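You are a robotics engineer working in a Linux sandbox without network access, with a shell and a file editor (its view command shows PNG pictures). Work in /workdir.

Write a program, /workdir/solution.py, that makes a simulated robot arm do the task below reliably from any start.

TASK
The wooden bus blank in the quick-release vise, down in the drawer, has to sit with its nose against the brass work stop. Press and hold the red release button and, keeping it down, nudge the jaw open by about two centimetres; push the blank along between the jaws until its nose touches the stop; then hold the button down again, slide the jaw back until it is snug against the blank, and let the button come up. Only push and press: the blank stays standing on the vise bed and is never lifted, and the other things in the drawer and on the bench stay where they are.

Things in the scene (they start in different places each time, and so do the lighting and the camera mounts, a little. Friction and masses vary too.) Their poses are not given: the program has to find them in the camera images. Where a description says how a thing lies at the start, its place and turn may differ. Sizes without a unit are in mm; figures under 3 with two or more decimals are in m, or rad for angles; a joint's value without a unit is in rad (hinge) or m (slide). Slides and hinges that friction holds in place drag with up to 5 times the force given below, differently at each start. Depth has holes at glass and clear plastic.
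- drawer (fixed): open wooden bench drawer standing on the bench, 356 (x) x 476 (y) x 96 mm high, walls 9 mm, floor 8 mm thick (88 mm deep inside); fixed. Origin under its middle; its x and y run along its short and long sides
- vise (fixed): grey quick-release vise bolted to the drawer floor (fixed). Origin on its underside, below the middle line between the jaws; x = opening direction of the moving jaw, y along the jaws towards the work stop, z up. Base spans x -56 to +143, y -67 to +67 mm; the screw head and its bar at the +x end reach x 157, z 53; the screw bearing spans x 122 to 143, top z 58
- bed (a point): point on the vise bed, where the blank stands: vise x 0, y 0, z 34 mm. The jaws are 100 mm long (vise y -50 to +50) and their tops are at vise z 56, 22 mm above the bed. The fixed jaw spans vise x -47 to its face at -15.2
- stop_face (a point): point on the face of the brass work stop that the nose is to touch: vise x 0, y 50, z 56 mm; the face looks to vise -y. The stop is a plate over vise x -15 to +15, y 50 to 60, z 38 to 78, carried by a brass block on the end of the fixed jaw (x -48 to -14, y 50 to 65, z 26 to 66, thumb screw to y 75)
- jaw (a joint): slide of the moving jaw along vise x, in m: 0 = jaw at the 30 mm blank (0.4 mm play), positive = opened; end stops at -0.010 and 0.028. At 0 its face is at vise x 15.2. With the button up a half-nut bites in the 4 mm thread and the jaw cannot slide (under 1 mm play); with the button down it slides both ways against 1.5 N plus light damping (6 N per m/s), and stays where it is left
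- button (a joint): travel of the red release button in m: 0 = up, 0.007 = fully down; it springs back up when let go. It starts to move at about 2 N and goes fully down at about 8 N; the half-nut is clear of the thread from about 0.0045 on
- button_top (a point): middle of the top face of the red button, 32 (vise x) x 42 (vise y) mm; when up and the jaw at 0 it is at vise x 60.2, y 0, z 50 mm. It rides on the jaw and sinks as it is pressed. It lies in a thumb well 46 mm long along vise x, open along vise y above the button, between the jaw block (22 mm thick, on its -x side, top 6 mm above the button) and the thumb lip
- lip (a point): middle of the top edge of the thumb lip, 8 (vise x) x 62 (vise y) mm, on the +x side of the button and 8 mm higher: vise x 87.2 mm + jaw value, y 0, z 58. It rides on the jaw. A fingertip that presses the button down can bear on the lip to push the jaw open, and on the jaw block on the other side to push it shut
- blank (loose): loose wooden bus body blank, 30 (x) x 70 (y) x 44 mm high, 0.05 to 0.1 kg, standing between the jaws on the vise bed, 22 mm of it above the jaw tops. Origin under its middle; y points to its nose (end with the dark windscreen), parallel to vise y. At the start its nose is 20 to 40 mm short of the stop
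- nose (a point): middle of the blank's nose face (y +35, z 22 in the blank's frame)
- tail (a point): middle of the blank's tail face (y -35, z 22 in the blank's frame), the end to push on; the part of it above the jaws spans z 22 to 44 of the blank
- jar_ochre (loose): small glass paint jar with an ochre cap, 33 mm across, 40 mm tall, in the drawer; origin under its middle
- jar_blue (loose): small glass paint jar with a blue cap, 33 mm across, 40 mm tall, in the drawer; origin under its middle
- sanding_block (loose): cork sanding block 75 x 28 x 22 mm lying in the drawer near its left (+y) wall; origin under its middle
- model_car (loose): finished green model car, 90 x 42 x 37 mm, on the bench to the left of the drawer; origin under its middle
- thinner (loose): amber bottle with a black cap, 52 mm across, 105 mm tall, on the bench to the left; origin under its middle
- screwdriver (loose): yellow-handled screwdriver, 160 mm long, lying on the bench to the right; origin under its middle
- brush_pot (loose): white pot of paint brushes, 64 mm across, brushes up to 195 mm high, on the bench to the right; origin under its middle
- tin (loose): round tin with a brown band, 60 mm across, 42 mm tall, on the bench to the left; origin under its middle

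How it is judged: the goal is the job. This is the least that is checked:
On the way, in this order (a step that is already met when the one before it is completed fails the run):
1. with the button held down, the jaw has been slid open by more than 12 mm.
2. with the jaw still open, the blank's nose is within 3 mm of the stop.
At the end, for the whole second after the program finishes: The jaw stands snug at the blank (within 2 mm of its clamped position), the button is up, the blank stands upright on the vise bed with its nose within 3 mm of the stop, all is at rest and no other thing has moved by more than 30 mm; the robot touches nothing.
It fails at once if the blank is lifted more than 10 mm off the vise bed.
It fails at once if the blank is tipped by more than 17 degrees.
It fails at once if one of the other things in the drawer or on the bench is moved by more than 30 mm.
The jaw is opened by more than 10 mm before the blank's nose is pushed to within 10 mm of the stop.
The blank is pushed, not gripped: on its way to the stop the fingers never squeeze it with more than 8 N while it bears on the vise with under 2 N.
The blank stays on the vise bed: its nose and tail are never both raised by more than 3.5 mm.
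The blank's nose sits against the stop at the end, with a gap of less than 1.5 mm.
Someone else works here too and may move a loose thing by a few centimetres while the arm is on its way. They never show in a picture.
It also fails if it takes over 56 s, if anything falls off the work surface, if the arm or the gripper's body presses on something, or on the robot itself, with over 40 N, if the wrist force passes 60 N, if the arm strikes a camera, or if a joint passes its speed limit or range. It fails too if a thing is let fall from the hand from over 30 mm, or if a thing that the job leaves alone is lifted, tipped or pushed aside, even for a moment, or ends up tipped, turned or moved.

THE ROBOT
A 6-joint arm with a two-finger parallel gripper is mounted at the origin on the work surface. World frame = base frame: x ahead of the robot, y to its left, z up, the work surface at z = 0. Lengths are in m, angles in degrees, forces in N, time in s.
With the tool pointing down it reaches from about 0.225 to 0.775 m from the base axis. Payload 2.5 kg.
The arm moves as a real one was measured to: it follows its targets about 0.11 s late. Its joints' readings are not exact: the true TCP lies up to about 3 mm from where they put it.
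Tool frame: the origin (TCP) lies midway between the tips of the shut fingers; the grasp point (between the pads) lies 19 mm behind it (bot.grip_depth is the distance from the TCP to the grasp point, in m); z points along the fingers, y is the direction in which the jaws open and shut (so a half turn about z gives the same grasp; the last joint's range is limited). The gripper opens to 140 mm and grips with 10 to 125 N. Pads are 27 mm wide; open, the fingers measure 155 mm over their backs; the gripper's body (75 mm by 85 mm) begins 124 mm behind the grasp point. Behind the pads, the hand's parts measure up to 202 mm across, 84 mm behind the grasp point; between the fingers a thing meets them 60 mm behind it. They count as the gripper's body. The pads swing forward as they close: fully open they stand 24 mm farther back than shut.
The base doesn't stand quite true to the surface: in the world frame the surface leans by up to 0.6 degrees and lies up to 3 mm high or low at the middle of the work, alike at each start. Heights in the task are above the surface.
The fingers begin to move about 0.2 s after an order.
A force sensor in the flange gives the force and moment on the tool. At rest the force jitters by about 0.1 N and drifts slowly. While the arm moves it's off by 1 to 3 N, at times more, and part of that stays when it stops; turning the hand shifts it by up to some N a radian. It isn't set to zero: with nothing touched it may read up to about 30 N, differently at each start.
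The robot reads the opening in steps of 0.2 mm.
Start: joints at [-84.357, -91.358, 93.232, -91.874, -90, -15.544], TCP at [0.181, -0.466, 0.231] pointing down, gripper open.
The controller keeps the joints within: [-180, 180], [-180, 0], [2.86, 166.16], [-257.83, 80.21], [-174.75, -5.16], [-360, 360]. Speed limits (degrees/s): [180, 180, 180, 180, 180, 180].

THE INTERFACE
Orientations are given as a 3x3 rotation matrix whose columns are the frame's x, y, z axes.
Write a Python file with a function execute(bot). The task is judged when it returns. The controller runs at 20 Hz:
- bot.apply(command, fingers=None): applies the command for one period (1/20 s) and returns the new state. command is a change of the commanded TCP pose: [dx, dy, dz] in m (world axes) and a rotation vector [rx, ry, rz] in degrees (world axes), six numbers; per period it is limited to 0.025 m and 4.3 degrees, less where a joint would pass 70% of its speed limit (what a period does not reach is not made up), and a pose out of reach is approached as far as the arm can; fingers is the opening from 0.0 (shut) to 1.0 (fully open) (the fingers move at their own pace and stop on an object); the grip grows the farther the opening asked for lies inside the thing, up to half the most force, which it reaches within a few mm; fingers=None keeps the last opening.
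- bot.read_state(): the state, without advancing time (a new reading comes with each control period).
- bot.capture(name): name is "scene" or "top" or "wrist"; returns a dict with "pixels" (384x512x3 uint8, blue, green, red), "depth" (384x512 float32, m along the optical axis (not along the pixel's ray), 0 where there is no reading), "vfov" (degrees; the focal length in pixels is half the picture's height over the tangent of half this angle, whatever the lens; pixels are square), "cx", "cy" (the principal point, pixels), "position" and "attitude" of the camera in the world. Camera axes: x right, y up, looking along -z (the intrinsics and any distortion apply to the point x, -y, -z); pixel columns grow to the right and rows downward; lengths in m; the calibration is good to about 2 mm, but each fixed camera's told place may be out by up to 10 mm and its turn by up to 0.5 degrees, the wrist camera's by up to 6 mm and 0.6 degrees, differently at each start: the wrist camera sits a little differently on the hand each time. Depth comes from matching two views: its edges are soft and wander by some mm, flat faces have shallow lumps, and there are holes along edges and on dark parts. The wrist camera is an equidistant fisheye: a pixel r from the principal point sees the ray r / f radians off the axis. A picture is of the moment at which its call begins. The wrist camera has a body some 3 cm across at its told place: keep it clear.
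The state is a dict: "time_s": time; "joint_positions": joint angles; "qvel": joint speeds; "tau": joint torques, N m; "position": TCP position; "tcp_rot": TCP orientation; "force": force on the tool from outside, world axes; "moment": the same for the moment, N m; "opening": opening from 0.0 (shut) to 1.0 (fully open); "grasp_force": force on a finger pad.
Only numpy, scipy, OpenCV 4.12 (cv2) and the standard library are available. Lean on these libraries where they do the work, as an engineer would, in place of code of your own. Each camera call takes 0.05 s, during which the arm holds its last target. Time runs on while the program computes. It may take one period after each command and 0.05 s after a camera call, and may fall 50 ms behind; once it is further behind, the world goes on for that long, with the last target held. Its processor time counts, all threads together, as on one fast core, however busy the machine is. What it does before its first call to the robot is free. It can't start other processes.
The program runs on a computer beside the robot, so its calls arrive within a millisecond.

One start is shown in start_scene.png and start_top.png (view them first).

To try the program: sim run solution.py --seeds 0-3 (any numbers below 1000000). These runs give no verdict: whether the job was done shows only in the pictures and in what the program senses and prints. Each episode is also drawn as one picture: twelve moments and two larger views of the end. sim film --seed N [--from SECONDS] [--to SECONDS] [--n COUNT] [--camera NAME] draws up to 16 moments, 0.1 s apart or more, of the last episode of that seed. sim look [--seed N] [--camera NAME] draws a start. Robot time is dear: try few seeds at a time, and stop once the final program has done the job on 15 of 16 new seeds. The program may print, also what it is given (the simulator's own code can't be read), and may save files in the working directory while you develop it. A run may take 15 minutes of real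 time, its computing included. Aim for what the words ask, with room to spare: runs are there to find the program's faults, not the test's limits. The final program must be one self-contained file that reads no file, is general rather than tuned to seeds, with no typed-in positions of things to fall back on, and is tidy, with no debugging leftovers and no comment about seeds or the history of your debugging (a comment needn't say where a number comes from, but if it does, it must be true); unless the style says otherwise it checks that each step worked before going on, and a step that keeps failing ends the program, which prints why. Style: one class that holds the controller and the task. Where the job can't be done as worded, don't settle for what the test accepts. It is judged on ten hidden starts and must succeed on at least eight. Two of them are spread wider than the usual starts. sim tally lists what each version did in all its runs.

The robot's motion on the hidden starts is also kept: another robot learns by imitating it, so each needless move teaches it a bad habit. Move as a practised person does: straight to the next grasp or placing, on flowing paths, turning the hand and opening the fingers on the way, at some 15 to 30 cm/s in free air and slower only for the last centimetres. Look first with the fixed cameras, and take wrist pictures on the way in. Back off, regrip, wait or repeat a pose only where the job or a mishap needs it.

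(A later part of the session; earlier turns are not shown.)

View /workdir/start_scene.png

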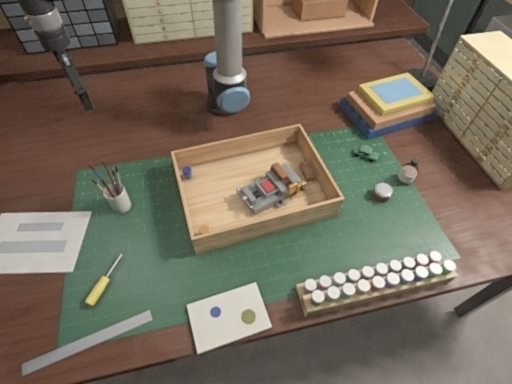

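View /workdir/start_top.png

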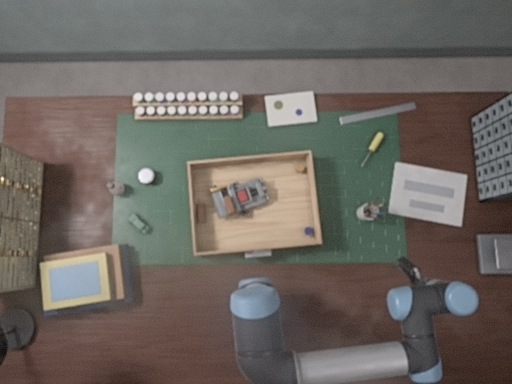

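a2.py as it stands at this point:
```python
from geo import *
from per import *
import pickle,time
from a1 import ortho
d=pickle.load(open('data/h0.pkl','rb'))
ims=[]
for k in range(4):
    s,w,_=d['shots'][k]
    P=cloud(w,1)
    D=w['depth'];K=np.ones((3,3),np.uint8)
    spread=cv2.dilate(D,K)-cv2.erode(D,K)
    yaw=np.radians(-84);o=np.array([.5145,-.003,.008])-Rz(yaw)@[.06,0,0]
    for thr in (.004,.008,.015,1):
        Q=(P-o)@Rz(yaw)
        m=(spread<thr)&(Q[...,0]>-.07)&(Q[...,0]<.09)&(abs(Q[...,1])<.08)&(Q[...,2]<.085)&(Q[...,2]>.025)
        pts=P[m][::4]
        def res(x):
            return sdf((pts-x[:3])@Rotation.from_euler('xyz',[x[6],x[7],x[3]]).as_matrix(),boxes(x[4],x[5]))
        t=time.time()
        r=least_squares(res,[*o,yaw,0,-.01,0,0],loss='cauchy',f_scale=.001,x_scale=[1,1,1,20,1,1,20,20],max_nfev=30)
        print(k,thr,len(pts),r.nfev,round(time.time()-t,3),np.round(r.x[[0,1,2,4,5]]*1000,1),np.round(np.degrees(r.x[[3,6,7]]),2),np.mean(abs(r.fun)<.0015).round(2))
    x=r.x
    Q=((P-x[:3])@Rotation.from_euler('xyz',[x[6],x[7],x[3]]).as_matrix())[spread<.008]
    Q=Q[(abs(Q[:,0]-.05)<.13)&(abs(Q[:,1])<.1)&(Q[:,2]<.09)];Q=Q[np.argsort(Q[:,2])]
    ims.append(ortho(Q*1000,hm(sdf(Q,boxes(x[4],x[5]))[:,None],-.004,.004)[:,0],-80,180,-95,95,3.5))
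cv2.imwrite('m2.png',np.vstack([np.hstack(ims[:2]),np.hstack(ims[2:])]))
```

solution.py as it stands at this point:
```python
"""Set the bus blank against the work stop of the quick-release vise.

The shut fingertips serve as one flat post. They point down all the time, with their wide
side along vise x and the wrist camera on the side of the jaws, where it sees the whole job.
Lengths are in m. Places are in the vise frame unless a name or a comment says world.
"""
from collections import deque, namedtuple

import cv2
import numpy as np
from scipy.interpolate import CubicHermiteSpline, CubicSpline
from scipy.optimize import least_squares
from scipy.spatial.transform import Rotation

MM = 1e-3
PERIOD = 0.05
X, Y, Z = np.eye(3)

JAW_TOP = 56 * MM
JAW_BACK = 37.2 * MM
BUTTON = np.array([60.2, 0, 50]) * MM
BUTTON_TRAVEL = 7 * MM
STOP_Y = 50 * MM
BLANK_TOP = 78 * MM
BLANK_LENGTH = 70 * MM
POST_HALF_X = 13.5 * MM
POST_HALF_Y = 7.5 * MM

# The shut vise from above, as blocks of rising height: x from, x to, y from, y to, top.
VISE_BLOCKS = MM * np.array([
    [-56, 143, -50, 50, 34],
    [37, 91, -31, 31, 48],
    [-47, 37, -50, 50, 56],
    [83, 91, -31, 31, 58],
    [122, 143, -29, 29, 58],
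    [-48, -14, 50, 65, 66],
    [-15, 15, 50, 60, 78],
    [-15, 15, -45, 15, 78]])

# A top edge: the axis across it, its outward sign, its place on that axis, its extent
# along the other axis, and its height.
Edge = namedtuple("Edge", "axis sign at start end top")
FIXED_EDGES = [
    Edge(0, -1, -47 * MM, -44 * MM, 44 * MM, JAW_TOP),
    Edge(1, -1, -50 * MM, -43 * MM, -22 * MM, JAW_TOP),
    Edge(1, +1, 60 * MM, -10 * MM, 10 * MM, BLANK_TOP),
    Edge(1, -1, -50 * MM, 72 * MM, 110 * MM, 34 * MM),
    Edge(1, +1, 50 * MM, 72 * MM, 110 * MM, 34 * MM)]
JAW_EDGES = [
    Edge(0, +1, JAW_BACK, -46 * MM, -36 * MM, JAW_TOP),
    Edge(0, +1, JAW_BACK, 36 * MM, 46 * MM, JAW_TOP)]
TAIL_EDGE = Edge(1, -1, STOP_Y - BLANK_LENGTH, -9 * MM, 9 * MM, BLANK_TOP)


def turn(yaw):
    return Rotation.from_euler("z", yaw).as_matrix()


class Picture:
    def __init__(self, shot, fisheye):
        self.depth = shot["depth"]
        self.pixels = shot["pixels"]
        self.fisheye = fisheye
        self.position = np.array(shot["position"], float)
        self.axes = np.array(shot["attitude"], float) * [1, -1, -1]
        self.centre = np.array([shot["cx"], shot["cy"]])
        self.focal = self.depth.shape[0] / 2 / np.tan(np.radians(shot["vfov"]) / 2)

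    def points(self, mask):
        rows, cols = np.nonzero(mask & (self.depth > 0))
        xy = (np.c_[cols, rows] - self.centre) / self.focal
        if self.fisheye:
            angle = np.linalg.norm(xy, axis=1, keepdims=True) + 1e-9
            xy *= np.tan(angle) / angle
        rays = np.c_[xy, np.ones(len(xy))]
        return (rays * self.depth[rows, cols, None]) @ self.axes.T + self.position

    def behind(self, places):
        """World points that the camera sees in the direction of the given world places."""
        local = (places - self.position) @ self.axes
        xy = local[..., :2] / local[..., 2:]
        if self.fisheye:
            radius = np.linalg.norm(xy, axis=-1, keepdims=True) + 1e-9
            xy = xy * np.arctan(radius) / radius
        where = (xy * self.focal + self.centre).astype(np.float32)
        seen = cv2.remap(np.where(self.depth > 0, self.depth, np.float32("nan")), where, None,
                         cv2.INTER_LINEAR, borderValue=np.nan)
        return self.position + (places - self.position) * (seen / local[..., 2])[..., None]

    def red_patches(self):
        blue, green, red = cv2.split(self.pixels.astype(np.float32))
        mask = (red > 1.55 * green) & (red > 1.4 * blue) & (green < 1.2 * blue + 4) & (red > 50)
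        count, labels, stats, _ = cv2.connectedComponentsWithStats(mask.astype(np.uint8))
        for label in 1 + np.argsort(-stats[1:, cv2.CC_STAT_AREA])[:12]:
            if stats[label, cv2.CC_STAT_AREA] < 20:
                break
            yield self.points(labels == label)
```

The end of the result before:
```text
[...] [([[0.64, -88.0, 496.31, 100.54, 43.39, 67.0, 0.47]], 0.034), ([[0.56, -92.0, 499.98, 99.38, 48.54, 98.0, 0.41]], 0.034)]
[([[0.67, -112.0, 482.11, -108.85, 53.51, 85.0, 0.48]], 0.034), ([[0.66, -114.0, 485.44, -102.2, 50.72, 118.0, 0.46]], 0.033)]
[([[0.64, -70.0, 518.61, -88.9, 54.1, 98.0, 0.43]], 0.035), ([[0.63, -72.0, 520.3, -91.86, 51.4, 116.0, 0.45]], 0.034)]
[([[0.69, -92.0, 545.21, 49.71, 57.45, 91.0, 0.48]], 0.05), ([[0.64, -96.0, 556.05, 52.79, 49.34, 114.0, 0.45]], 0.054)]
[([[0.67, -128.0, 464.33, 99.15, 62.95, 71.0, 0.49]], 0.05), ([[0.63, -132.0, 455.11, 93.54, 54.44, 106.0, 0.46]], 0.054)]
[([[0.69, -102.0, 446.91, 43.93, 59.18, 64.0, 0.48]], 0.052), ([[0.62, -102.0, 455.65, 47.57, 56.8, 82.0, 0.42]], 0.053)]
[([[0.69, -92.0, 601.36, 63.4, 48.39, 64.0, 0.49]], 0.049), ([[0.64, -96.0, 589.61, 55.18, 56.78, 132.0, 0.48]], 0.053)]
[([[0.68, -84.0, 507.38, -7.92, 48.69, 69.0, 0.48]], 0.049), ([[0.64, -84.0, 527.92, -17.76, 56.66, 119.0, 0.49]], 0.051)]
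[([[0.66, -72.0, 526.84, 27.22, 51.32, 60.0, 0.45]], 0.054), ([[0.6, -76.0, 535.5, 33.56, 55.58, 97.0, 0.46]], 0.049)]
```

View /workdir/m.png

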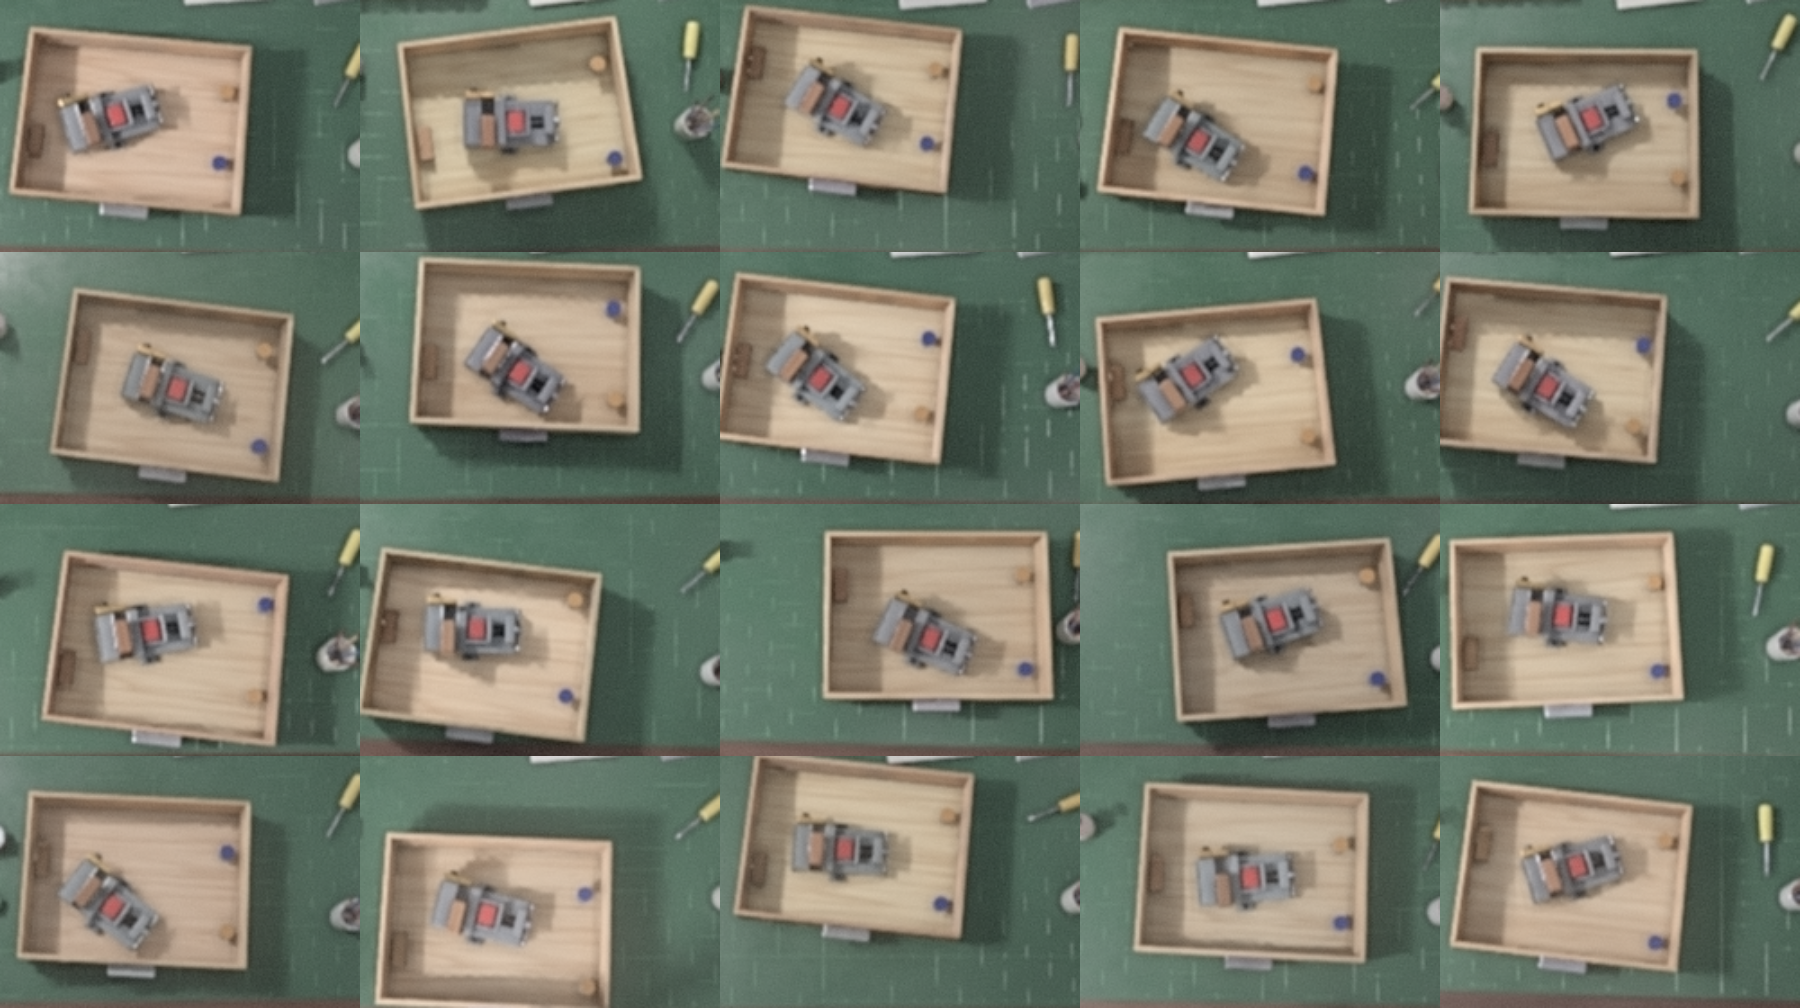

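```bash
cd /workdir; cat > solution.py <<'E'
"""Set the bus blank against the work stop of the quick-release vise.

The shut fingertips serve as one flat post. They point down all the time, with their wide
side along vise x and the wrist camera on the side of the jaws, where it sees the whole job.
Lengths are in m. Places are in the vise frame unless a name or a comment says world.
"""
from collections import deque, namedtuple

import cv2
import numpy as np
from scipy.interpolate import BPoly
from scipy.optimize import least_squares
from scipy.spatial.transform import Rotation

MM = 1e-3
PERIOD = 0.05
X, Y, Z = np.eye(3)

JAW_TOP = 56 * MM
JAW_BACK = 37.2 * MM
BUTTON = np.array([60.2, 0, 50]) * MM
BUTTON_TRAVEL = 7 * MM
STOP_Y = 50 * MM
BLANK_TOP = 78 * MM
BLANK_LENGTH = 70 * MM
POST_HALF_X = 13.5 * MM
POST_HALF_Y = 7.5 * MM

# The shut vise from above, as blocks of rising height: x from, x to, y from, y to, top.
VISE_BLOCKS = MM * np.array([
    [-56, 143, -50, 50, 34],
    [37, 91, -31, 31, 48],
    [-47, 37, -50, 50, 56],
    [83, 91, -31, 31, 58],
    [122, 143, -29, 29, 58],
    [-48, -14, 50, 65, 66],
    [-15, 15, 50, 60, 78],
    [-15, 15, -45, 15, 78]])

# A top edge: the axis across it, its outward sign, its place on that axis, its extent
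# along the other axis, and its height.
Edge = namedtuple("Edge", "axis sign at start end top")
FIXED_EDGES = [
    Edge(0, -1, -47 * MM, -44 * MM, 44 * MM, JAW_TOP),
    Edge(1, -1, -50 * MM, -43 * MM, -22 * MM, JAW_TOP),
    Edge(1, +1, 60 * MM, -10 * MM, 10 * MM, BLANK_TOP),
    Edge(1, -1, -50 * MM, 72 * MM, 110 * MM, 34 * MM),
    Edge(1, +1, 50 * MM, 72 * MM, 110 * MM, 34 * MM)]
JAW_EDGES = [
    Edge(0, +1, JAW_BACK, -46 * MM, -36 * MM, JAW_TOP),
    Edge(0, +1, JAW_BACK, 36 * MM, 46 * MM, JAW_TOP)]
TAIL_EDGE = Edge(1, -1, STOP_Y - BLANK_LENGTH, -9 * MM, 9 * MM, BLANK_TOP)


class Failure(Exception):
    pass


def turn(yaw):
    return Rotation.from_euler("z", yaw).as_matrix()


class Frame:
    def __init__(self, origin, yaw):
        self.origin, self.yaw, self.axes = origin, yaw, turn(yaw)

    def world(self, place):
        return place @ self.axes.T + self.origin

    def local(self, point):
        return (point - self.origin) @ self.axes


class Picture:
    def __init__(self, shot, fisheye):
        self.depth = np.where(shot["depth"] > 0, shot["depth"], np.nan).astype(np.float32)
        self.pixels = shot["pixels"]
        self.fisheye = fisheye
        self.position = np.array(shot["position"], float)
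        self.axes = np.array(shot["attitude"], float) * [1, -1, -1]
        self.centre = np.array([shot["cx"], shot["cy"]])
        self.focal = self.depth.shape[0] / 2 / np.tan(np.radians(shot["vfov"]) / 2)

    def points(self, mask):
        rows, cols = np.nonzero(mask & np.isfinite(self.depth))
        xy = (np.c_[cols, rows] - self.centre) / self.focal
        if self.fisheye:
            angle = np.linalg.norm(xy, axis=1, keepdims=True) + 1e-9
            xy *= np.tan(angle) / angle
        rays = np.c_[xy, np.ones(len(xy))]
        return (rays * self.depth[rows, cols, None]) @ self.axes.T + self.position

    def towards(self, grid):
        """What the camera sees in the directions of a 2-D grid of world points."""
        local = (grid - self.position) @ self.axes
        xy = local[..., :2] / local[..., 2:]
        if self.fisheye:
            radius = np.linalg.norm(xy, axis=-1, keepdims=True) + 1e-9
            xy = xy * np.arctan(radius) / radius
        where = (xy * self.focal + self.centre).astype(np.float32)
        seen = cv2.remap(self.depth, where, None, cv2.INTER_LINEAR, borderValue=np.nan)
        return self.position + (grid - self.position) * (seen / local[..., 2])[..., None]

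    def red_spots(self):
        blue, green, red = cv2.split(self.pixels.astype(np.float32))
        mask = (red > 1.55 * green) & (red > 1.4 * blue) & (green < 1.2 * blue + 4) & (red > 50)
        _, labels, stats, _ = cv2.connectedComponentsWithStats(mask.astype(np.uint8))
        patches = (self.points(labels == label)
                   for label in 1 + np.argsort(-stats[1:, cv2.CC_STAT_AREA])[:8])
        return [np.median(patch, axis=0) for patch in patches if len(patch) >= 15]

    def match_vise(self, yaws):
        gx, gy = np.meshgrid(np.arange(-70, 160, 7) * MM, np.arange(-73, 75, 7) * MM)
        top = np.zeros_like(gx)
        for x0, x1, y0, y1, height in VISE_BLOCKS:
            top[(gx > x0) & (gx < x1) & (gy > y0) & (gy < y1)] = height
        model = np.c_[gx.ravel(), gy.ravel(), top.ravel()] - BUTTON
        turned = model @ turn(yaws).transpose(0, 2, 1)
        best, frame = 0.35, None
        for spot in self.red_spots():
            if not 25 * MM < spot[2] < 95 * MM:
                continue
            error = (self.towards(turned + spot) - turned - spot)[..., 2]
            score = np.nan_to_num(np.exp(-(error / (12 * MM)) ** 2)).mean(axis=1)
            if score.max() > best:
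                best, yaw = score.max(), yaws[score.argmax()]
                frame = Frame(spot - turn(yaw) @ BUTTON, yaw)
        return frame

    def trace(self, frame, edge, inward, outward):
        drop = 9 * MM
        along = np.arange(edge.start, edge.end + MM / 2, 1.5 * MM)
        across = np.arange(-inward, outward, 0.25 * MM)
        grid = np.empty((len(along), len(across), 3))
        grid[..., edge.axis] = edge.at + edge.sign * across
        grid[..., 1 - edge.axis] = along[:, None]
        grid[..., 2] = edge.top
        seen = frame.local(self.towards(frame.world(grid)))
        below = edge.top - seen[..., 2]
        found = []
        for line, depth in enumerate(below):
            steps = np.nonzero((depth[12:-1] < drop) & (depth[13:] >= drop)
                               & (np.abs(depth[:-13]) < 4 * MM))[0] + 13
            if len(steps):
                k = steps[0]
                wall = edge.sign * (seen[line, k, edge.axis] - edge.at)
                found.append((along[line], edge.sign * min(across[k], wall)))
        return np.reshape(found, (-1, 2))

    def fit_vise(self, frame):
        for reach in (12 * MM, 7 * MM):
            patch = np.stack(np.meshgrid(np.arange(-40, -22, 2), np.arange(-35, 36, 5), [56.0]), -1)
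            seen = frame.local(self.towards(frame.world(patch[:, :, 0] * MM)))
            frame = Frame(frame.origin + Z * (np.nanmedian(seen[..., 2]) - JAW_TOP), frame.yaw)
            rows, shifts = [], []
            for edge in FIXED_EDGES:
                for along, shift in self.trace(frame, edge, reach, reach):
                    rows.append([1, 0, -along] if edge.axis == 0 else [0, 1, along])
                    shifts.append(shift)
            rows, shifts = np.reshape(rows, (-1, 3)), np.array(shifts)
            if rows[:, :2].sum(axis=0).min() < 12:
                return None
            fit = least_squares(lambda p: rows @ p - shifts, np.zeros(3), lambda p: rows,
                                loss="soft_l1", f_scale=MM, x_scale="jac", xtol=1e-3)
            frame = Frame(frame.world(np.r_[fit.x[:2], 0]), frame.yaw + fit.x[2])
        return frame if np.median(np.abs(fit.fun)) < 1.5 * MM else None

    def jaw_opening(self, frame):
        found = np.vstack([self.trace(frame, edge, 12 * MM, 34 * MM) for edge in JAW_EDGES])
        return np.median(found[:, 1]) if len(found) >= 4 else None

    def nose_gap(self, frame):
        found = self.trace(frame, TAIL_EDGE, 10 * MM, 75 * MM)
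        return -np.median(found[:, 1]) if len(found) >= 4 else None

    def post_offset(self, position, rotation):
        gy, gz = np.meshgrid(np.arange(-20, 20.1, 0.5), np.arange(-30, -17, 1.0))
        grid = np.stack([np.full_like(gy, POST_HALF_X), gy * MM, gz * MM], axis=-1)
        seen = (self.towards(grid @ rotation.T + position) - position) @ rotation
        side = seen[(np.abs(seen[..., 0] - POST_HALF_X) < 10 * MM) & (seen[..., 2] < 0)]
        if len(side) < 60:
            return None
        face = np.median(side[:, 0])
        side = side[np.abs(side[:, 0] - face) < 1.5 * MM]
        return np.array([face - POST_HALF_X, np.percentile(side[:, 1], [5, 95]).mean(), 0])


class ViseJob:
    def __init__(self, bot):
        self.bot = bot
        self.state = bot.read_state()
        self.target = np.array(self.state["position"], float)
        self.heading = np.arctan2(self.state["tcp_rot"][1][0], self.state["tcp_rot"][0][0])
        self.velocity = np.zeros(3)
        self.forces = deque([self.state["force"]], maxlen=4)
        self.zero = np.zeros(3)
        self.vise = None

    def step(self, target, heading=None):
        heading = self.heading if heading is None else heading
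        move = target - self.target
        self.state = self.bot.apply([*move, 0, 0, np.degrees(heading - self.heading)], 0.0)
        self.target, self.heading, self.velocity = target, heading, move / PERIOD
        self.forces.append(self.state["force"])

    def drive(self, velocity):
        self.step(self.target + self.vise.axes @ velocity * PERIOD)

    def tare(self):
        self.zero = np.mean(self.forces, axis=0)

    @property
    def load(self):
        return (self.state["force"] - self.zero) @ self.vise.axes

    @property
    def tip(self):
        return self.vise.local(self.state["position"])

    @property
    def aim(self):
        return self.vise.local(self.target)

    def glide(self, places, cruise, end_speed=0.0):
        speed = np.linalg.norm(self.velocity)
        controls = [self.target, *self.vise.world(np.array(places))]
        if speed > 0.04:
            controls.insert(1, self.target + 0.2 * self.velocity)
        curve = BPoly(np.array(controls)[:, None], [0, 1])(np.linspace(0, 1, 300))
        run = np.r_[0, np.cumsum(np.linalg.norm(np.diff(curve, axis=0), axis=1))]
        swing = (self.vise.yaw + np.pi - self.heading + np.pi / 2) % (2 * np.pi) - np.pi / 2
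        speeds = np.minimum(cruise, np.sqrt(np.minimum(speed ** 2 + 2 * 0.6 * run,
                                                       end_speed ** 2 + 2 * 0.5 * (run[-1] - run))))
        times = np.r_[0, np.cumsum(2 * np.diff(run) / (speeds[1:] + speeds[:-1]))]
        count = int(np.ceil(max(times[-1], 1.25 * abs(swing) / np.radians(82)) / PERIOD))
        rates = np.minimum(1, 5 * np.minimum(np.arange(count) + .5, np.arange(count)[::-1] + .5) / count)
        headings = self.heading + swing * np.cumsum(rates) / rates.sum()
        for moment, heading in zip(np.linspace(0, times[-1], count + 1)[1:], headings):
            self.step(np.array([np.interp(moment, times, line) for line in curve.T]), heading)

    def look(self, first=False):
        state = self.bot.read_state()
        picture = Picture(self.bot.capture("wrist"), True)
        off = picture.post_offset(state["position"], state["tcp_rot"])
        if first:
            self.offset = off
        picture.position -= state["tcp_rot"] @ self.offset
        frame = self.vise
        if first:
            frame = picture.match_vise(frame.yaw + np.radians(np.arange(-10, 11, 2)))
        frame = picture.fit_vise(frame)
        self.jaw, self.gap = picture.jaw_opening(frame), picture.nose_gap(frame)
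        print("look", round(state["time_s"], 2), np.round(off / MM, 1), np.round(self.vise.local(frame.origin) / MM, 1),
              round(np.degrees(frame.yaw - self.vise.yaw), 2), self.jaw, self.gap, np.round(self.tip / MM, 1))
        if first:
            self.vise = frame

    def press(self):
        self.tare()
        while self.load[2] < 6 and self.aim[2] > 30 * MM:
            self.drive(-15 * MM * Z)
        while self.load[2] < 12 and self.aim[2] > 30 * MM:
            self.drive(-4 * MM * Z)
        for _ in range(6):
            self.drive(0 * Z)

    def run(self):
        self.vise = Picture(self.bot.capture("top"), False).match_vise(np.radians(np.arange(-180, 180, 2)))
        b = BUTTON + 5 * MM * X
        self.glide([b + 200 * MM * Z, b + 80 * MM * Z], 0.28, 0.14)
        self.look(True)
        self.glide([b + 35 * MM * Z, b + 10 * MM * Z], 0.15, 0.015)
        for _ in range(6):
            self.drive(-15 * MM * Z)
        self.press()
        self.look()
        for _ in range(22):
            self.drive(20 * MM * X)
            if abs(self.load[0]) > 20:
                break
        for _ in range(6):
            self.drive(0 * Z)
        self.look()
        y = STOP_Y - self.gap - BLANK_LENGTH - POST_HALF_Y - 8 * MM
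        a = self.aim
        self.glide([a + 30 * MM * Z, [a[0], 0, 80 * MM], [60 * MM, y - 10 * MM, 75 * MM], [0, y - 15 * MM, 64 * MM], [0, y, 63 * MM]], 0.15, 0.02)
        self.tare()
        while self.aim[1] < -33 * MM and self.load[1] > -5:
            self.drive(25 * MM * Y)
        self.tare()
        while self.aim[1] < -20 * MM and self.load[1] > -4:
            self.drive(5 * MM * Y)
        for _ in range(6):
            self.drive(0 * Z)
        self.look()
        b = BUTTON + (self.jaw - 5 * MM) * X
        a = self.aim
        self.glide([a - 20 * MM * Y, a + [30 * MM, -15 * MM, 15 * MM], b + 40 * MM * Z, b + 14 * MM * Z], 0.15, 0.015)
        self.look()
        for _ in range(6):
            self.drive(-15 * MM * Z)
        self.press()
        end = self.aim[0] - self.jaw
        while self.aim[0] > end + 2 * MM and self.load[0] < 13:
            self.drive(-20 * MM * X)
        while self.aim[0] > end - 10 * MM and self.load[0] < 13:
            self.drive(-5 * MM * X)
        for _ in range(6):
            self.drive(0 * Z)
        self.look()
        for _ in range(12):
            self.drive(20 * MM * Z)
        self.glide([self.aim + 60 * MM * Z], 0.15)
        self.look()


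def execute(bot):
    ViseJob(bot).run()
E
cat > rec.py <<'E'


import pickle as _pk, time as _tm
class _Rec:
    def __init__(s, bot): s.bot=bot; s.log=[]; s.shots=[]; s.job=None
    def read_state(s): return s.bot.read_state()
    def apply(s, c, f=None):
        st=s.bot.apply(c,f); j=s.job
        s.log.append((np.array(c,float),st,j.vise.origin.copy(),j.vise.yaw,j.zero.copy(),j.target+np.array(c[:3]))); return st
    def capture(s,n):
        st=s.bot.read_state(); c=s.bot.capture(n); v=s.job.vise
        s.shots.append((n,st,c,None if v is None else (v.origin.copy(),v.yaw))); return c
_init=ViseJob.__init__
def _i(self,bot): bot.job=self; _init(self,bot)
ViseJob.__init__=_i
_exec=execute
def execute(bot):
    r=_Rec(bot)
    try: _exec(r)
    finally:
        name='/workdir/data/r_%d.pkl'%(r.shots[0][2]['position'][0]*1e7)
        print(name)
        _pk.dump((r.log,r.shots),open(name,'wb'))
E
cat > show.py <<'E'
import pickle,sys,numpy as np
from solution import turn
log,shots=pickle.load(open(sys.argv[1],'rb'))
t0,t1=map(float,sys.argv[2:4])
np.set_printoptions(precision=1,suppress=True,floatmode='fixed')
for c,s,o,yaw,z,tg in log:
    R=turn(yaw)
    if t0<=s['time_s']<=t1: print('%.2f'%s['time_s'],(tg-o)@R*1e3,(s['position']-o)@R*1e3,(s['force']-z)@R,'%.3f'%s['opening'])
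E
cat > a4.py <<'E'
from solution import *
import pickle,time
d=pickle.load(open('data/h0.pkl','rb'))
f0=Picture(d['top'],False).match_vise(np.radians(np.arange(-180,180,2)))
for s,w,_ in d['shots']:
    t=time.time()
    p=Picture(w,True); off=p.post_offset(s['position'],s['tcp_rot']); p.position-=s['tcp_rot']@off
    f=p.match_vise(f0.yaw+np.radians(np.arange(-10,11,2))); t1=time.time()
    g=p.fit_vise(f)
    print(off*1e3,f.origin*1e3,np.degrees(f.yaw))
    if g: print('   ',g.origin*1e3,np.degrees(g.yaw),p.jaw_opening(g),p.nose_gap(g),t1-t,time.time()-t1,[(len(k:=p.trace(g,e,.007,.007)),np.round(np.median(k[:,1])*1e3,2),np.round(np.std(k[:,1])*1e3,2)) for e in FIXED_EDGES])
E
python3 a4.py 2>&1 | sed 's/np.float64//g'
```

```text
[-2.26974928  2.65131615  0.        ] [501.56296689  58.40594506   9.98765663] -80.0
    [501.57260414  56.67261148  11.9428259 ] -80.81499888365535 -0.0019750599124565525 0.017750000000000023 0.021022319793701172 0.03127145767211914 [(57, (-0.0), (0.54)), (7, (0.75), (0.12)), (12, (-0.73), (0.1)), (21, (2.75), (0.52)), (26, (-0.88), (0.31))]
[-2.21884536  2.39732857  0.        ] [517.97959921  58.08816183   9.29392493] -88.0
    [502.25707222  54.23586726  11.20336758] -80.71469033907375 -0.0022488977771690163 None 0.018239736557006836 0.03083634376525879 [(41, (-0.0), (0.36)), (9, (2.0), (0.79)), (14, (-0.62), (0.37)), (12, (2.62), (0.85)), (26, (-0.48), (0.24))]
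[-2.24390703  2.40520025  0.        ] [497.9853123   60.29611208   9.53471595] -78.0
    [502.2014825   54.99000762  10.04723741] -80.93196345313991 -0.002499999999999992 0.019250000000000024 0.01530003547668457 0.02971673011779785 [(56, (-0.0), (0.49)), (12, (0.75), (0.28)), (6, (-2.0), (0.34)), (18, (0.75), (0.28)), (22, (-0.75), (0.51))]
[-2.30599128  2.65979612  0.        ] [500.56069782  56.21454415   9.83502065] -80.0
    [501.29001175  54.24732578  10.68683692] -80.52677928831126 -0.0017499999999999911 0.019250000000000024 0.019684791564941406 0.027725934982299805 [(56, (-0.0), (0.46)), (12, (0.75), (0.51)), (10, (-1.5), (0.22)), (24, (1.25), (0.32)), (22, (-1.25), (0.24))]
```

```bash
cd /workdir; sed -i 's/edge.sign \* min(across\[k\], wall)))/edge.sign * (min(across[k], wall) + 1.1 * MM)))/' solution.py; python3 a4.py 2>&1 | sed 's/np.float64//g'; cat solution.py rec.py > dev.py; sim run dev.py --seeds 1 | tee out.txt; python3 show.py $(grep -o '/workdir/data/r_.*pkl' out.txt) 2.5 30
```

```text
[-2.26974928  2.65131615  0.        ] [501.56296689  58.40594506   9.98765663] -80.0
    [501.66963581  57.79209061  11.94661406] -80.50768001848326 0.0003747211573038934 0.018850000000000023 0.0204925537109375 0.01833033561706543 [(56, (-0.1), (0.59)), (9, (-0.35), (0.29)), (12, (0.13), (0.14)), (21, (1.15), (0.47)), (26, (-0.56), (0.26))]
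[-2.21884536  2.39732857  0.        ] [517.97959921  58.08816183   9.29392493] -88.0
    [502.41452354  55.47377126  11.12294656] -80.37928271171833 0.00021018028642753503 None 0.014338970184326172 0.02041792869567871 [(40, (-0.1), (0.4)), (9, (0.4), (0.6)), (14, (0.03), (0.34)), (13, (0.65), (0.72)), (26, (-0.21), (0.23))]
[-2.24390703  2.40520025  0.        ] [497.9853123   60.29611208   9.53471595] -78.0
    [501.55184118  55.96993937  10.11690413] -80.56413911846894 -0.00014999999999999064 0.019850000000000024 0.012249946594238281 0.02052783966064453 [(56, (-0.1), (0.4)), (13, (0.15), (0.32)), (5, (-0.15), (0.37)), (16, (-0.35), (0.26)), (22, (0.1), (0.47))]
[-2.30599128  2.65979612  0.        ] [500.56069782  56.21454415   9.83502065] -80.0
    [500.7772907   55.25655659  10.74916699] -80.30852273045613 0.00060000000000001 0.020100000000000024 0.016321420669555664 0.018490314483642578 [(56, (-0.1), (0.46)), (12, (0.15), (0.62)), (9, (-0.15), (0.35)), (25, (0.15), (0.37)), (20, (-0.15), (0.27))]
seed 1: stopped at 11.35 s: the program stopped with an error, or used up its computing time (11.35 s)
  peaks (forces smoothed over 0.04 s; joint_speed as a share of its limit): {'wrist_N': 18.35, 'joint_speed': 0.29}
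  printed:
    Traceback (most recent call last):
      File "/workdir/dev.py", line 337, in execute
        try: _exec(r)
             ~~~~~^^^
      File "/workdir/dev.py", line 318, in execute
        ViseJob(bot).run()
        ~~~~~~~~~~~~~~~~^^
      File "/workdir/dev.py", line 296, in run
        b = BUTTON + (self.jaw - 5 * MM) * X
                      ~~~~~~~~~^~~~~~~~
    TypeError: unsupported operand type(s) for -: 'NoneType' and 'float'
    look 2.6 [-2.  -2.7  0. ] [17.9 10.6 10.1] -5.4 0.0003500000000000098 0.037850000000000036 [ 68.8  -3.  146.9]
    look 5.1 [-6.  -2.4  0. ] [-0.4  0.6 -0.3] -0.2 0.00060000000000001 0.037600000000000036 [65.3  0.3 41.2]
    look 6.55 [-5.9 -2.2  0. ] [ 0.3  0.2 -0.4] 0.13 0.02135000000000003 0.037725000000000036 [86.5  0.1 41. ]
    look 11.3 [-2.3  5.1  0. ] [-0.8  1.3  0.2] 0.17 None None [  0.  -25.3  62.9]
    /workdir/data/r_2640716.pkl
seed 1 drawn, picture: /workdir/pics/film_26_1.png
1 run
2.50 [ 67.3  -1.8 145.9] [ 77.4 -10.5 164.2] [-4.7 -3.6 -3.9] 0.000
2.55 [ 65.6  -0.4 137.5] [ 72.3  -6.0 155.6] [-4.7 -3.6 -4.1] 0.000
2.60 [ 65.2   0.0 130.0] [ 68.8  -3.0 146.9] [-4.7 -4.3 -4.5] 0.000
2.70 [ 48.0  -5.7 112.5] [ 48.6  -6.9 123.2] [-3.4 -5.4 -3.8] 0.000
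2.75 [ 49.0  -5.0 105.1] [ 48.3  -6.1 118.5] [-3.1 -4.7 -2.8] 0.000
2.80 [51.1 -4.1 98.1] [ 48.6  -5.4 112.5] [-3.7 -5.3 -3.1] 0.000
2.85 [54.2 -3.1 91.4] [ 49.6  -4.8 105.7] [-3.3 -4.8 -3.4] 0.000
2.90 [57.7 -2.0 84.9] [51.6 -4.0 98.9] [-4.0 -5.9 -4.3] 0.000
2.95 [61.1 -1.1 78.5] [54.3 -3.0 92.2] [-3.1 -5.9 -3.6] 0.000
3.00 [63.3 -0.5 72.6] [57.4 -2.1 85.6] [-2.7 -5.6 -4.1] 0.000
3.05 [64.5 -0.2 67.7] [60.3 -1.3 79.4] [-2.2 -4.5 -4.5] 0.000
3.10 [65.0 -0.0 63.9] [62.5 -0.7 73.6] [-2.8 -5.2 -4.5] 0.000
3.15 [65.2 -0.0 61.4] [63.9 -0.4 68.8] [-3.2 -4.1 -4.3] 0.000
3.20 [65.2 -0.0 60.0] [64.6 -0.3 65.0] [-3.0 -4.0 -4.5] 0.000
3.25 [65.2 -0.0 59.3] [64.9 -0.2 62.3] [-3.4 -3.7 -5.2] 0.000
3.30 [65.2 -0.0 58.5] [65.1 -0.1 60.7] [-2.6 -5.2 -4.1] 0.000
3.35 [65.2 -0.0 57.8] [65.2 -0.1 59.5] [-2.7 -5.2 -3.9] 0.000
3.40 [65.2 -0.0 57.0] [65.2 -0.0 58.6] [-3.2 -5.0 -3.2] 0.000
3.45 [65.2 -0.0 56.2] [65.2 -0.0 57.8] [-3.7 -4.9 -3.5] 0.000
3.50 [65.2 -0.0 55.5] [65.2 -0.0 57.1] [-3.7 -4.3 -4.2] 0.000
3.55 [65.2 -0.0 54.8] [65.2 -0.0 56.3] [-0.7  1.1 -0.5] 0.000
3.60 [65.2 -0.0 54.0] [65.2  0.0 55.6] [-0.3  0.9 -0.8] 0.000
3.65 [65.2 -0.0 53.2] [65.2  0.0 54.8] [-0.0  0.4 -0.7] 0.000
3.70 [65.2 -0.0 52.5] [65.2  0.0 54.1] [ 0.1  0.4 -1.0] 0.000
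3.75 [65.2 -0.0 51.8] [65.2  0.0 53.3] [-0.3  1.0 -1.0] 0.000
3.80 [65.2 -0.0 51.0] [65.2 -0.0 52.6] [-0.6  0.6 -0.9] 0.000
3.85 [65.2 -0.0 50.2] [65.2  0.0 51.8] [-0.6  0.4 -0.8] 0.000
3.90 [65.2 -0.0 49.5] [65.2  0.0 51.1] [-0.3 -0.2 -0.1] 0.000
3.95 [65.2 -0.0 48.7] [65.2  0.0 50.3] [ 0.0  0.3 -0.2] 0.000
4.00 [65.2 -0.0 48.0] [65.2  0.0 49.6] [-0.3  0.0 -0.3] 0.000
4.05 [65.2 -0.0 47.2] [65.2  0.0 48.8] [-0.3 -0.2 -0.4] 0.000
4.10 [65.2 -0.0 46.5] [65.2  0.0 48.1] [-0.4 -0.6  0.6] 0.000
4.15 [65.2 -0.0 45.7] [65.2  0.0 47.4] [-0.1 -0.2  1.3] 0.000
4.20 [65.2 -0.0 45.0] [65.2  0.0 46.7] [ 0.4 -0.5  1.4] 0.000
4.25 [65.2 -0.0 44.2] [65.2  0.1 46.0] [ 0.0 -2.0  5.0] 0.000
4.30 [65.2 -0.0 43.5] [65.2  0.1 45.3] [-0.5 -2.4  5.7] 0.000
4.35 [65.2 -0.0 42.7] [65.2  0.1 44.6] [-0.8 -2.9  5.9] 0.000
4.40 [65.2 -0.0 42.0] [65.2  0.1 43.9] [-0.4 -2.7  6.0] 0.000
4.45 [65.2 -0.0 41.8] [65.2  0.1 43.2] [ 0.1 -2.7  5.8] 0.000
4.50 [65.2 -0.0 41.6] [65.2  0.1 42.6] [-0.0 -2.1  6.6] 0.000
4.55 [65.2 -0.0 41.4] [65.2  0.1 42.3] [-0.2 -2.4  6.2] 0.000
4.60 [65.2 -0.0 41.2] [65.2  0.1 42.0] [-0.1 -2.3  6.3] 0.000
4.65 [65.2 -0.0 41.0] [65.2  0.1 41.8] [ 0.3 -2.7  6.8] 0.000
4.70 [65.2 -0.0 40.8] [65.2  0.1 41.6] [-0.0 -3.1  6.6] 0.000
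4.75 [65.2 -0.0 40.6] [65.2  0.1 41.4] [-0.5 -3.1  9.2] 0.000
4.80 [65.2 -0.0 40.4] [65.3  0.2 41.3] [-0.8 -4.2 12.2] 0.000
4.85 [65.2 -0.0 40.4] [65.3  0.2 41.3] [-0.6 -5.0 14.5] 0.000
4.90 [65.2 -0.0 40.4] [65.3  0.3 41.2] [-0.5 -5.9 15.9] 0.000
4.95 [65.2 -0.0 40.4] [65.3  0.3 41.2] [-0.3 -5.8 15.9] 0.000
5.00 [65.2 -0.0 40.4] [65.3  0.3 41.2] [-0.3 -6.1 15.9] 0.000
5.05 [65.2 -0.0 40.4] [65.3  0.3 41.2] [-0.5 -6.1 15.9] 0.000
5.10 [65.2 -0.0 40.4] [65.3  0.3 41.2] [-0.8 -6.0 15.4] 0.000
5.20 [66.2  0.0 40.4] [65.3  0.3 41.2] [-1.1 -5.9 15.6] 0.000
5.25 [67.2  0.0 40.4] [65.5  0.3 41.2] [-4.0 -5.9 15.4] 0.000
5.30 [68.2  0.0 40.4] [65.7  0.3 41.2] [-6.6 -5.7 16.3] 0.000
5.35 [69.2  0.0 40.4] [66.5  0.3 41.2] [-6.0 -5.8 16.2] 0.000
5.40 [70.2  0.0 40.4] [67.4  0.3 41.2] [-5.8 -5.7 16.4] 0.000
5.45 [71.2  0.0 40.4] [68.4  0.3 41.2] [-5.7 -6.0 16.1] 0.000
5.50 [72.2  0.0 40.4] [69.4  0.3 41.2] [-5.8 -5.8 16.0] 0.000
5.55 [73.2  0.0 40.4] [70.4  0.2 41.1] [-6.3 -5.5 15.9] 0.000
5.60 [74.2  0.0 40.4] [71.4  0.2 41.1] [-6.7 -6.6 15.7] 0.000
5.65 [75.2  0.0 40.4] [72.4  0.2 41.1] [-6.3 -6.4 15.2] 0.000
5.70 [76.2  0.0 40.4] [73.4  0.2 41.1] [-6.2 -6.2 15.6] 0.000
5.75 [77.2  0.0 40.4] [74.4  0.2 41.1] [-6.6 -5.8 15.8] 0.000
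5.80 [78.2  0.0 40.4] [75.4  0.2 41.1] [-5.9 -5.9 15.7] 0.000
5.85 [79.2  0.0 40.4] [76.4  0.2 41.1] [-6.0 -6.2 15.5] 0.000
5.90 [80.2  0.0 40.4] [77.4  0.2 41.1] [-6.6 -6.4 15.5] 0.000
5.95 [81.2  0.0 40.4] [78.4  0.2 41.1] [-6.8 -6.8 15.1] 0.000
6.00 [82.2  0.0 40.4] [79.4  0.2 41.1] [-5.9 -7.5 15.6] 0.000
6.05 [83.2  0.0 40.4] [80.4  0.2 41.1] [-6.3 -6.0 15.6] 0.000
6.10 [84.2  0.0 40.4] [81.4  0.2 41.1] [-6.7 -6.3 15.4] 0.000
6.15 [85.2  0.0 40.4] [82.4  0.1 41.1] [-6.6 -6.5 15.1] 0.000
6.20 [86.2  0.0 40.4] [83.4  0.1 41.0] [-6.7 -6.9 15.3] 0.000
6.25 [87.2  0.0 40.4] [84.4  0.1 41.1] [-6.9 -6.7 15.4] 0.000
6.30 [87.2  0.0 40.4] [85.4  0.1 41.0] [-6.3 -6.8 14.7] 0.000
6.35 [87.2  0.0 40.4] [86.1  0.1 41.0] [-5.8 -7.1 14.5] 0.000
6.40 [87.2  0.0 40.4] [86.4  0.1 41.0] [-6.2 -7.1 15.2] 0.000
6.45 [87.2  0.0 40.4] [86.5  0.1 41.0] [-6.3 -6.9 15.0] 0.000
6.50 [87.2  0.0 40.4] [86.5  0.1 41.0] [-6.3 -6.8 15.0] 0.000
6.55 [87.2  0.0 40.4] [86.5  0.1 41.0] [-6.5 -6.6 14.9] 0.000
6.65 [87.2 -0.0 41.1] [86.5  0.1 41.1] [-6.6 -6.6 14.3] 0.000
6.70 [87.2 -0.0 43.3] [86.5  0.0 41.2] [-5.9 -4.6  7.8] 0.000
6.75 [87.2 -0.1 46.9] [86.5 -0.1 42.1] [-5.3 -2.3  5.5] 0.000
6.80 [87.0 -0.5 51.9] [86.5 -0.1 44.2] [-5.3 -1.1  3.7] 0.000
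6.85 [86.4 -2.1 58.2] [86.7 -0.3 47.6] [-1.5  1.3 -0.4] -0.000
6.90 [84.7 -6.1 64.0] [86.6 -1.1 52.3] [ 0.7  1.2 -1.7] -0.000
6.95 [ 82.0 -11.7  67.8] [85.9 -3.2 57.7] [0.3 0.7 0.2] -0.000
7.00 [ 78.7 -17.9  70.1] [84.2 -6.8 62.6] [1.0 1.4 0.2] -0.000
7.05 [ 75.0 -24.1  71.5] [ 81.8 -11.7  66.5] [ 1.1  1.8 -0.6] -0.000
7.10 [ 71.0 -30.2  72.3] [ 78.7 -17.4  69.2] [0.5 0.0 0.4] -0.000
7.15 [ 66.8 -36.2  72.6] [ 75.1 -23.4  70.9] [-0.3  0.5 -0.0] -0.000
7.20 [ 62.3 -42.1  72.7] [ 71.2 -29.5  71.9] [ 0.8 -0.1 -0.2] -0.000
7.25 [ 57.6 -47.7  72.5] [ 67.0 -35.5  72.4] [ 0.5 -0.4 -0.5] -0.000
7.30 [ 52.6 -53.1  72.1] [ 62.6 -41.3  72.6] [ 1.1  0.1 -1.0] -0.000
7.35 [ 47.4 -58.3  71.5] [ 57.9 -46.9  72.4] [ 1.5 -0.3 -0.2] -0.000
7.40 [ 41.9 -63.1  70.8] [ 52.9 -52.3  72.1] [ 0.6  0.5 -0.4] -0.000
7.45 [ 36.1 -67.5  70.0] [ 47.7 -57.5  71.6] [0.2 0.2 0.2] -0.000
7.50 [ 30.0 -71.5  69.0] [ 42.2 -62.3  70.9] [0.5 0.2 0.5] -0.000
7.55 [ 23.5 -74.8  67.9] [ 36.4 -66.7  70.0] [ 1.2 -0.1 -0.4] -0.000
7.60 [ 16.8 -77.3  66.7] [ 30.3 -70.6  69.1] [ 0.3  0.2 -0.7] -0.000
7.65 [ 10.6 -78.5  65.5] [ 23.9 -73.8  68.0] [ 1.3 -0.2 -0.1] -0.000
7.70 [  5.6 -78.3  64.4] [ 17.6 -76.2  66.8] [ 0.5 -0.1  0.0] -0.000
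7.75 [  2.0 -76.9  63.6] [ 11.7 -77.3  65.8] [ 0.9 -0.2  0.7] -0.000
7.80 [  0.3 -74.8  63.2] [  6.9 -77.4  64.7] [-0.3 -0.7  0.4] -0.000
7.85 [  0.0 -73.2  63.0] [  3.4 -76.4  63.9] [-1.0 -0.4 -0.5] -0.000
7.90 [  0.0 -72.0  63.0] [  1.5 -74.9  63.5] [-0.0  0.6 -0.6] -0.000
7.95 [  0.0 -70.7  63.0] [  0.6 -73.5  63.2] [ 0.7  1.2 -0.2] -0.000
8.00 [  0.0 -69.5  63.0] [  0.2 -72.2  63.1] [0.3 0.9 0.1] -0.000
8.05 [  0.0 -68.2  63.0] [  0.1 -70.9  63.0] [-0.0  0.2 -0.3] -0.000
8.10 [  0.0 -67.0  63.0] [  0.0 -69.6  63.0] [0.3 0.4 0.1] -0.000
8.15 [  0.0 -65.7  63.0] [  0.0 -68.4  63.0] [-0.1  0.7  0.1] -0.000
8.20 [  0.0 -64.5  63.0] [  0.0 -67.1  63.0] [-0.4  0.8 -0.5] -0.000
8.25 [  0.0 -63.2  63.0] [ -0.0 -65.9  63.0] [-0.2 -0.1 -0.6] -0.000
8.30 [  0.0 -62.0  63.0] [  0.0 -64.6  63.0] [ 0.5 -0.2 -0.0] -0.000
8.35 [  0.0 -60.7  63.0] [  0.0 -63.4  63.0] [ 0.7 -0.2 -0.4] -0.000
8.40 [  0.0 -59.5  63.0] [ -0.0 -62.1  63.0] [ 0.1  0.3 -0.1] -0.000
8.45 [  0.0 -58.2  63.0] [  0.0 -60.9  63.0] [-0.1  0.3 -0.9] -0.000
8.50 [  0.0 -57.0  63.0] [  0.0 -59.6  63.0] [0.1 0.4 0.1] -0.000
8.55 [  0.0 -55.7  63.0] [  0.0 -58.4  63.0] [-0.1 -0.1  0.2] -0.000
8.60 [  0.0 -54.5  63.0] [  0.0 -57.1  63.0] [-0.4 -0.2 -0.4] -0.000
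8.65 [  0.0 -53.2  63.0] [  0.0 -55.9  63.0] [ 0.2 -0.1 -0.5] -0.000
8.70 [  0.0 -52.0  63.0] [ -0.0 -54.6  63.0] [ 0.3 -0.1 -0.5] -0.000
8.75 [  0.0 -50.7  63.0] [  0.0 -53.4  63.0] [-0.0  0.4 -0.4] -0.000
8.80 [  0.0 -49.5  63.0] [  0.0 -52.1  63.0] [-0.1 -0.0 -0.7] -0.000
8.85 [  0.0 -48.2  63.0] [ -0.0 -50.9  63.0] [ 0.1  0.2 -0.2] -0.000
8.90 [  0.0 -47.0  63.0] [  0.0 -49.6  63.0] [ 0.3 -0.1 -0.2] -0.000
8.95 [  0.0 -45.7  63.0] [ -0.0 -48.4  63.0] [ 0.1 -0.1 -1.0] -0.000
9.00 [  0.0 -44.5  63.0] [  0.0 -47.1  63.0] [ 0.2  0.1 -0.8] -0.000
9.05 [  0.0 -43.2  63.0] [ -0.0 -45.9  63.0] [ 0.2  0.7 -0.9] -0.000
9.10 [  0.0 -42.0  63.0] [ -0.0 -44.6  63.0] [ 0.7  0.2 -0.8] -0.000
9.15 [  0.0 -40.7  63.0] [ -0.0 -43.4  63.0] [0.7 0.7 0.0] -0.000
9.20 [  0.0 -39.5  63.0] [ -0.0 -42.1  63.0] [ 0.2  0.5 -0.1] -0.000
9.25 [  0.0 -38.2  63.0] [  0.0 -40.9  63.0] [-0.1  0.7 -0.5] -0.000
9.30 [  0.0 -37.0  63.0] [  0.0 -39.6  63.0] [-0.6  0.3 -0.5] -0.000
9.35 [  0.0 -35.7  63.0] [  0.0 -38.4  63.0] [ 0.1 -0.0 -0.4] -0.000
9.40 [  0.0 -34.5  63.0] [  0.0 -37.1  63.0] [ 0.1 -0.1 -1.1] -0.000
9.45 [  0.0 -33.2  63.0] [  0.0 -35.9  63.0] [ 0.6  0.2 -0.5] -0.000
9.50 [  0.0 -32.0  63.0] [  0.0 -34.6  63.0] [ 0.5  0.6 -0.7] -0.000
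9.55 [  0.0 -31.7  63.0] [  0.0 -33.4  63.0] [-0.5  0.6  0.2] -0.000
9.60 [  0.0 -31.5  63.0] [  0.0 -32.5  63.0] [-0.5  0.5  0.5] -0.000
9.65 [ -0.0 -31.2  63.0] [  0.0 -32.0  63.0] [-0.0  0.4  0.7] -0.000
9.70 [ -0.0 -31.0  63.0] [  0.0 -31.6  63.0] [-0.3  0.3  0.7] -0.000
9.75 [ -0.0 -30.7  63.0] [  0.0 -31.3  63.0] [-0.2  0.1  1.1] -0.000
9.80 [ -0.0 -30.5  63.0] [  0.0 -31.0  63.0] [ 0.0 -0.5  0.9] -0.000
9.85 [ -0.0 -30.2  63.0] [  0.0 -30.8  63.0] [-0.1 -0.6  0.6] -0.000
9.90 [ -0.0 -30.0  63.0] [  0.0 -30.5  63.0] [-0.0 -0.5  0.3] -0.000
9.95 [ -0.0 -29.7  63.0] [  0.0 -30.3  63.0] [ 0.0 -0.7  0.1] -0.000
10.00 [ -0.0 -29.5  63.0] [  0.0 -30.0  63.0] [ 0.0 -0.4 -0.2] -0.000
10.05 [ -0.0 -29.2  63.0] [  0.0 -29.8  63.0] [-0.2 -0.2  0.5] -0.000
10.10 [ -0.0 -29.0  63.0] [  0.0 -29.5  63.0] [ 0.0 -0.3 -0.1] -0.000
10.15 [ -0.0 -28.7  63.0] [  0.0 -29.3  63.0] [0.1 0.1 0.4] -0.000
10.20 [ -0.0 -28.5  63.0] [  0.0 -29.0  63.0] [0.4 0.5 0.5] -0.000
10.25 [ -0.0 -28.2  63.0] [  0.0 -28.8  63.0] [0.4 0.1 0.0] -0.000
10.30 [ -0.0 -28.0  63.0] [  0.0 -28.5  63.0] [0.3 0.2 0.0] -0.000
10.35 [ -0.0 -27.7  63.0] [  0.0 -28.3  63.0] [ 0.5 -0.1  0.4] -0.000
10.40 [ -0.0 -27.5  63.0] [  0.0 -28.0  63.0] [0.0 0.3 0.2] -0.000
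10.45 [ -0.0 -27.2  63.0] [  0.0 -27.8  63.0] [-0.1  0.4  0.6] -0.000
10.50 [ -0.0 -27.0  63.0] [  0.0 -27.5  63.0] [-0.1  0.4  0.6] -0.000
10.55 [ -0.0 -26.7  63.0] [  0.0 -27.3  63.0] [-0.1  0.5  0.3] -0.000
10.60 [ -0.0 -26.5  63.0] [  0.0 -27.0  63.0] [-0.0  0.7  0.1] -0.000
10.65 [ -0.0 -26.2  63.0] [  0.0 -26.8  63.0] [-0.1  0.4  0.3] -0.000
10.70 [ -0.0 -26.0  63.0] [  0.0 -26.5  63.0] [0.0 0.4 0.3] -0.000
10.75 [ -0.0 -25.7  63.0] [  0.0 -26.3  63.0] [-0.0  0.6  0.2] -0.000
10.80 [ -0.0 -25.5  63.0] [  0.0 -26.0  63.0] [0.2 0.3 0.3] -0.000
10.85 [ -0.0 -25.2  63.0] [  0.0 -25.8  63.0] [-0.2  0.5  0.3] -0.000
10.90 [ -0.0 -25.0  63.0] [  0.0 -25.6  63.0] [ 0.0 -1.4  2.3] -0.000
10.95 [ -0.0 -24.7  63.0] [  0.0 -25.5  62.9] [-0.2 -3.5  3.7] -0.000
11.00 [ -0.0 -24.5  63.0] [  0.0 -25.4  62.9] [ 0.3 -5.5  5.1] -0.000
11.05 [ -0.0 -24.5  63.0] [  0.0 -25.3  62.9] [-0.3 -7.3  6.7] -0.000
11.10 [ -0.0 -24.5  63.0] [  0.0 -25.3  62.9] [-0.1 -8.2  7.6] -0.000
11.15 [ -0.0 -24.5  63.0] [  0.0 -25.3  62.9] [-0.1 -8.6  7.2] -0.000
11.20 [ -0.0 -24.5  63.0] [  0.0 -25.3  62.9] [ 0.0 -8.5  7.5] -0.000
11.25 [ -0.0 -24.5  63.0] [  0.0 -25.3  62.9] [-0.1 -8.7  7.6] -0.000
11.30 [ -0.0 -24.5  63.0] [  0.0 -25.3  62.9] [-0.1 -8.8  7.3] -0.000
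```

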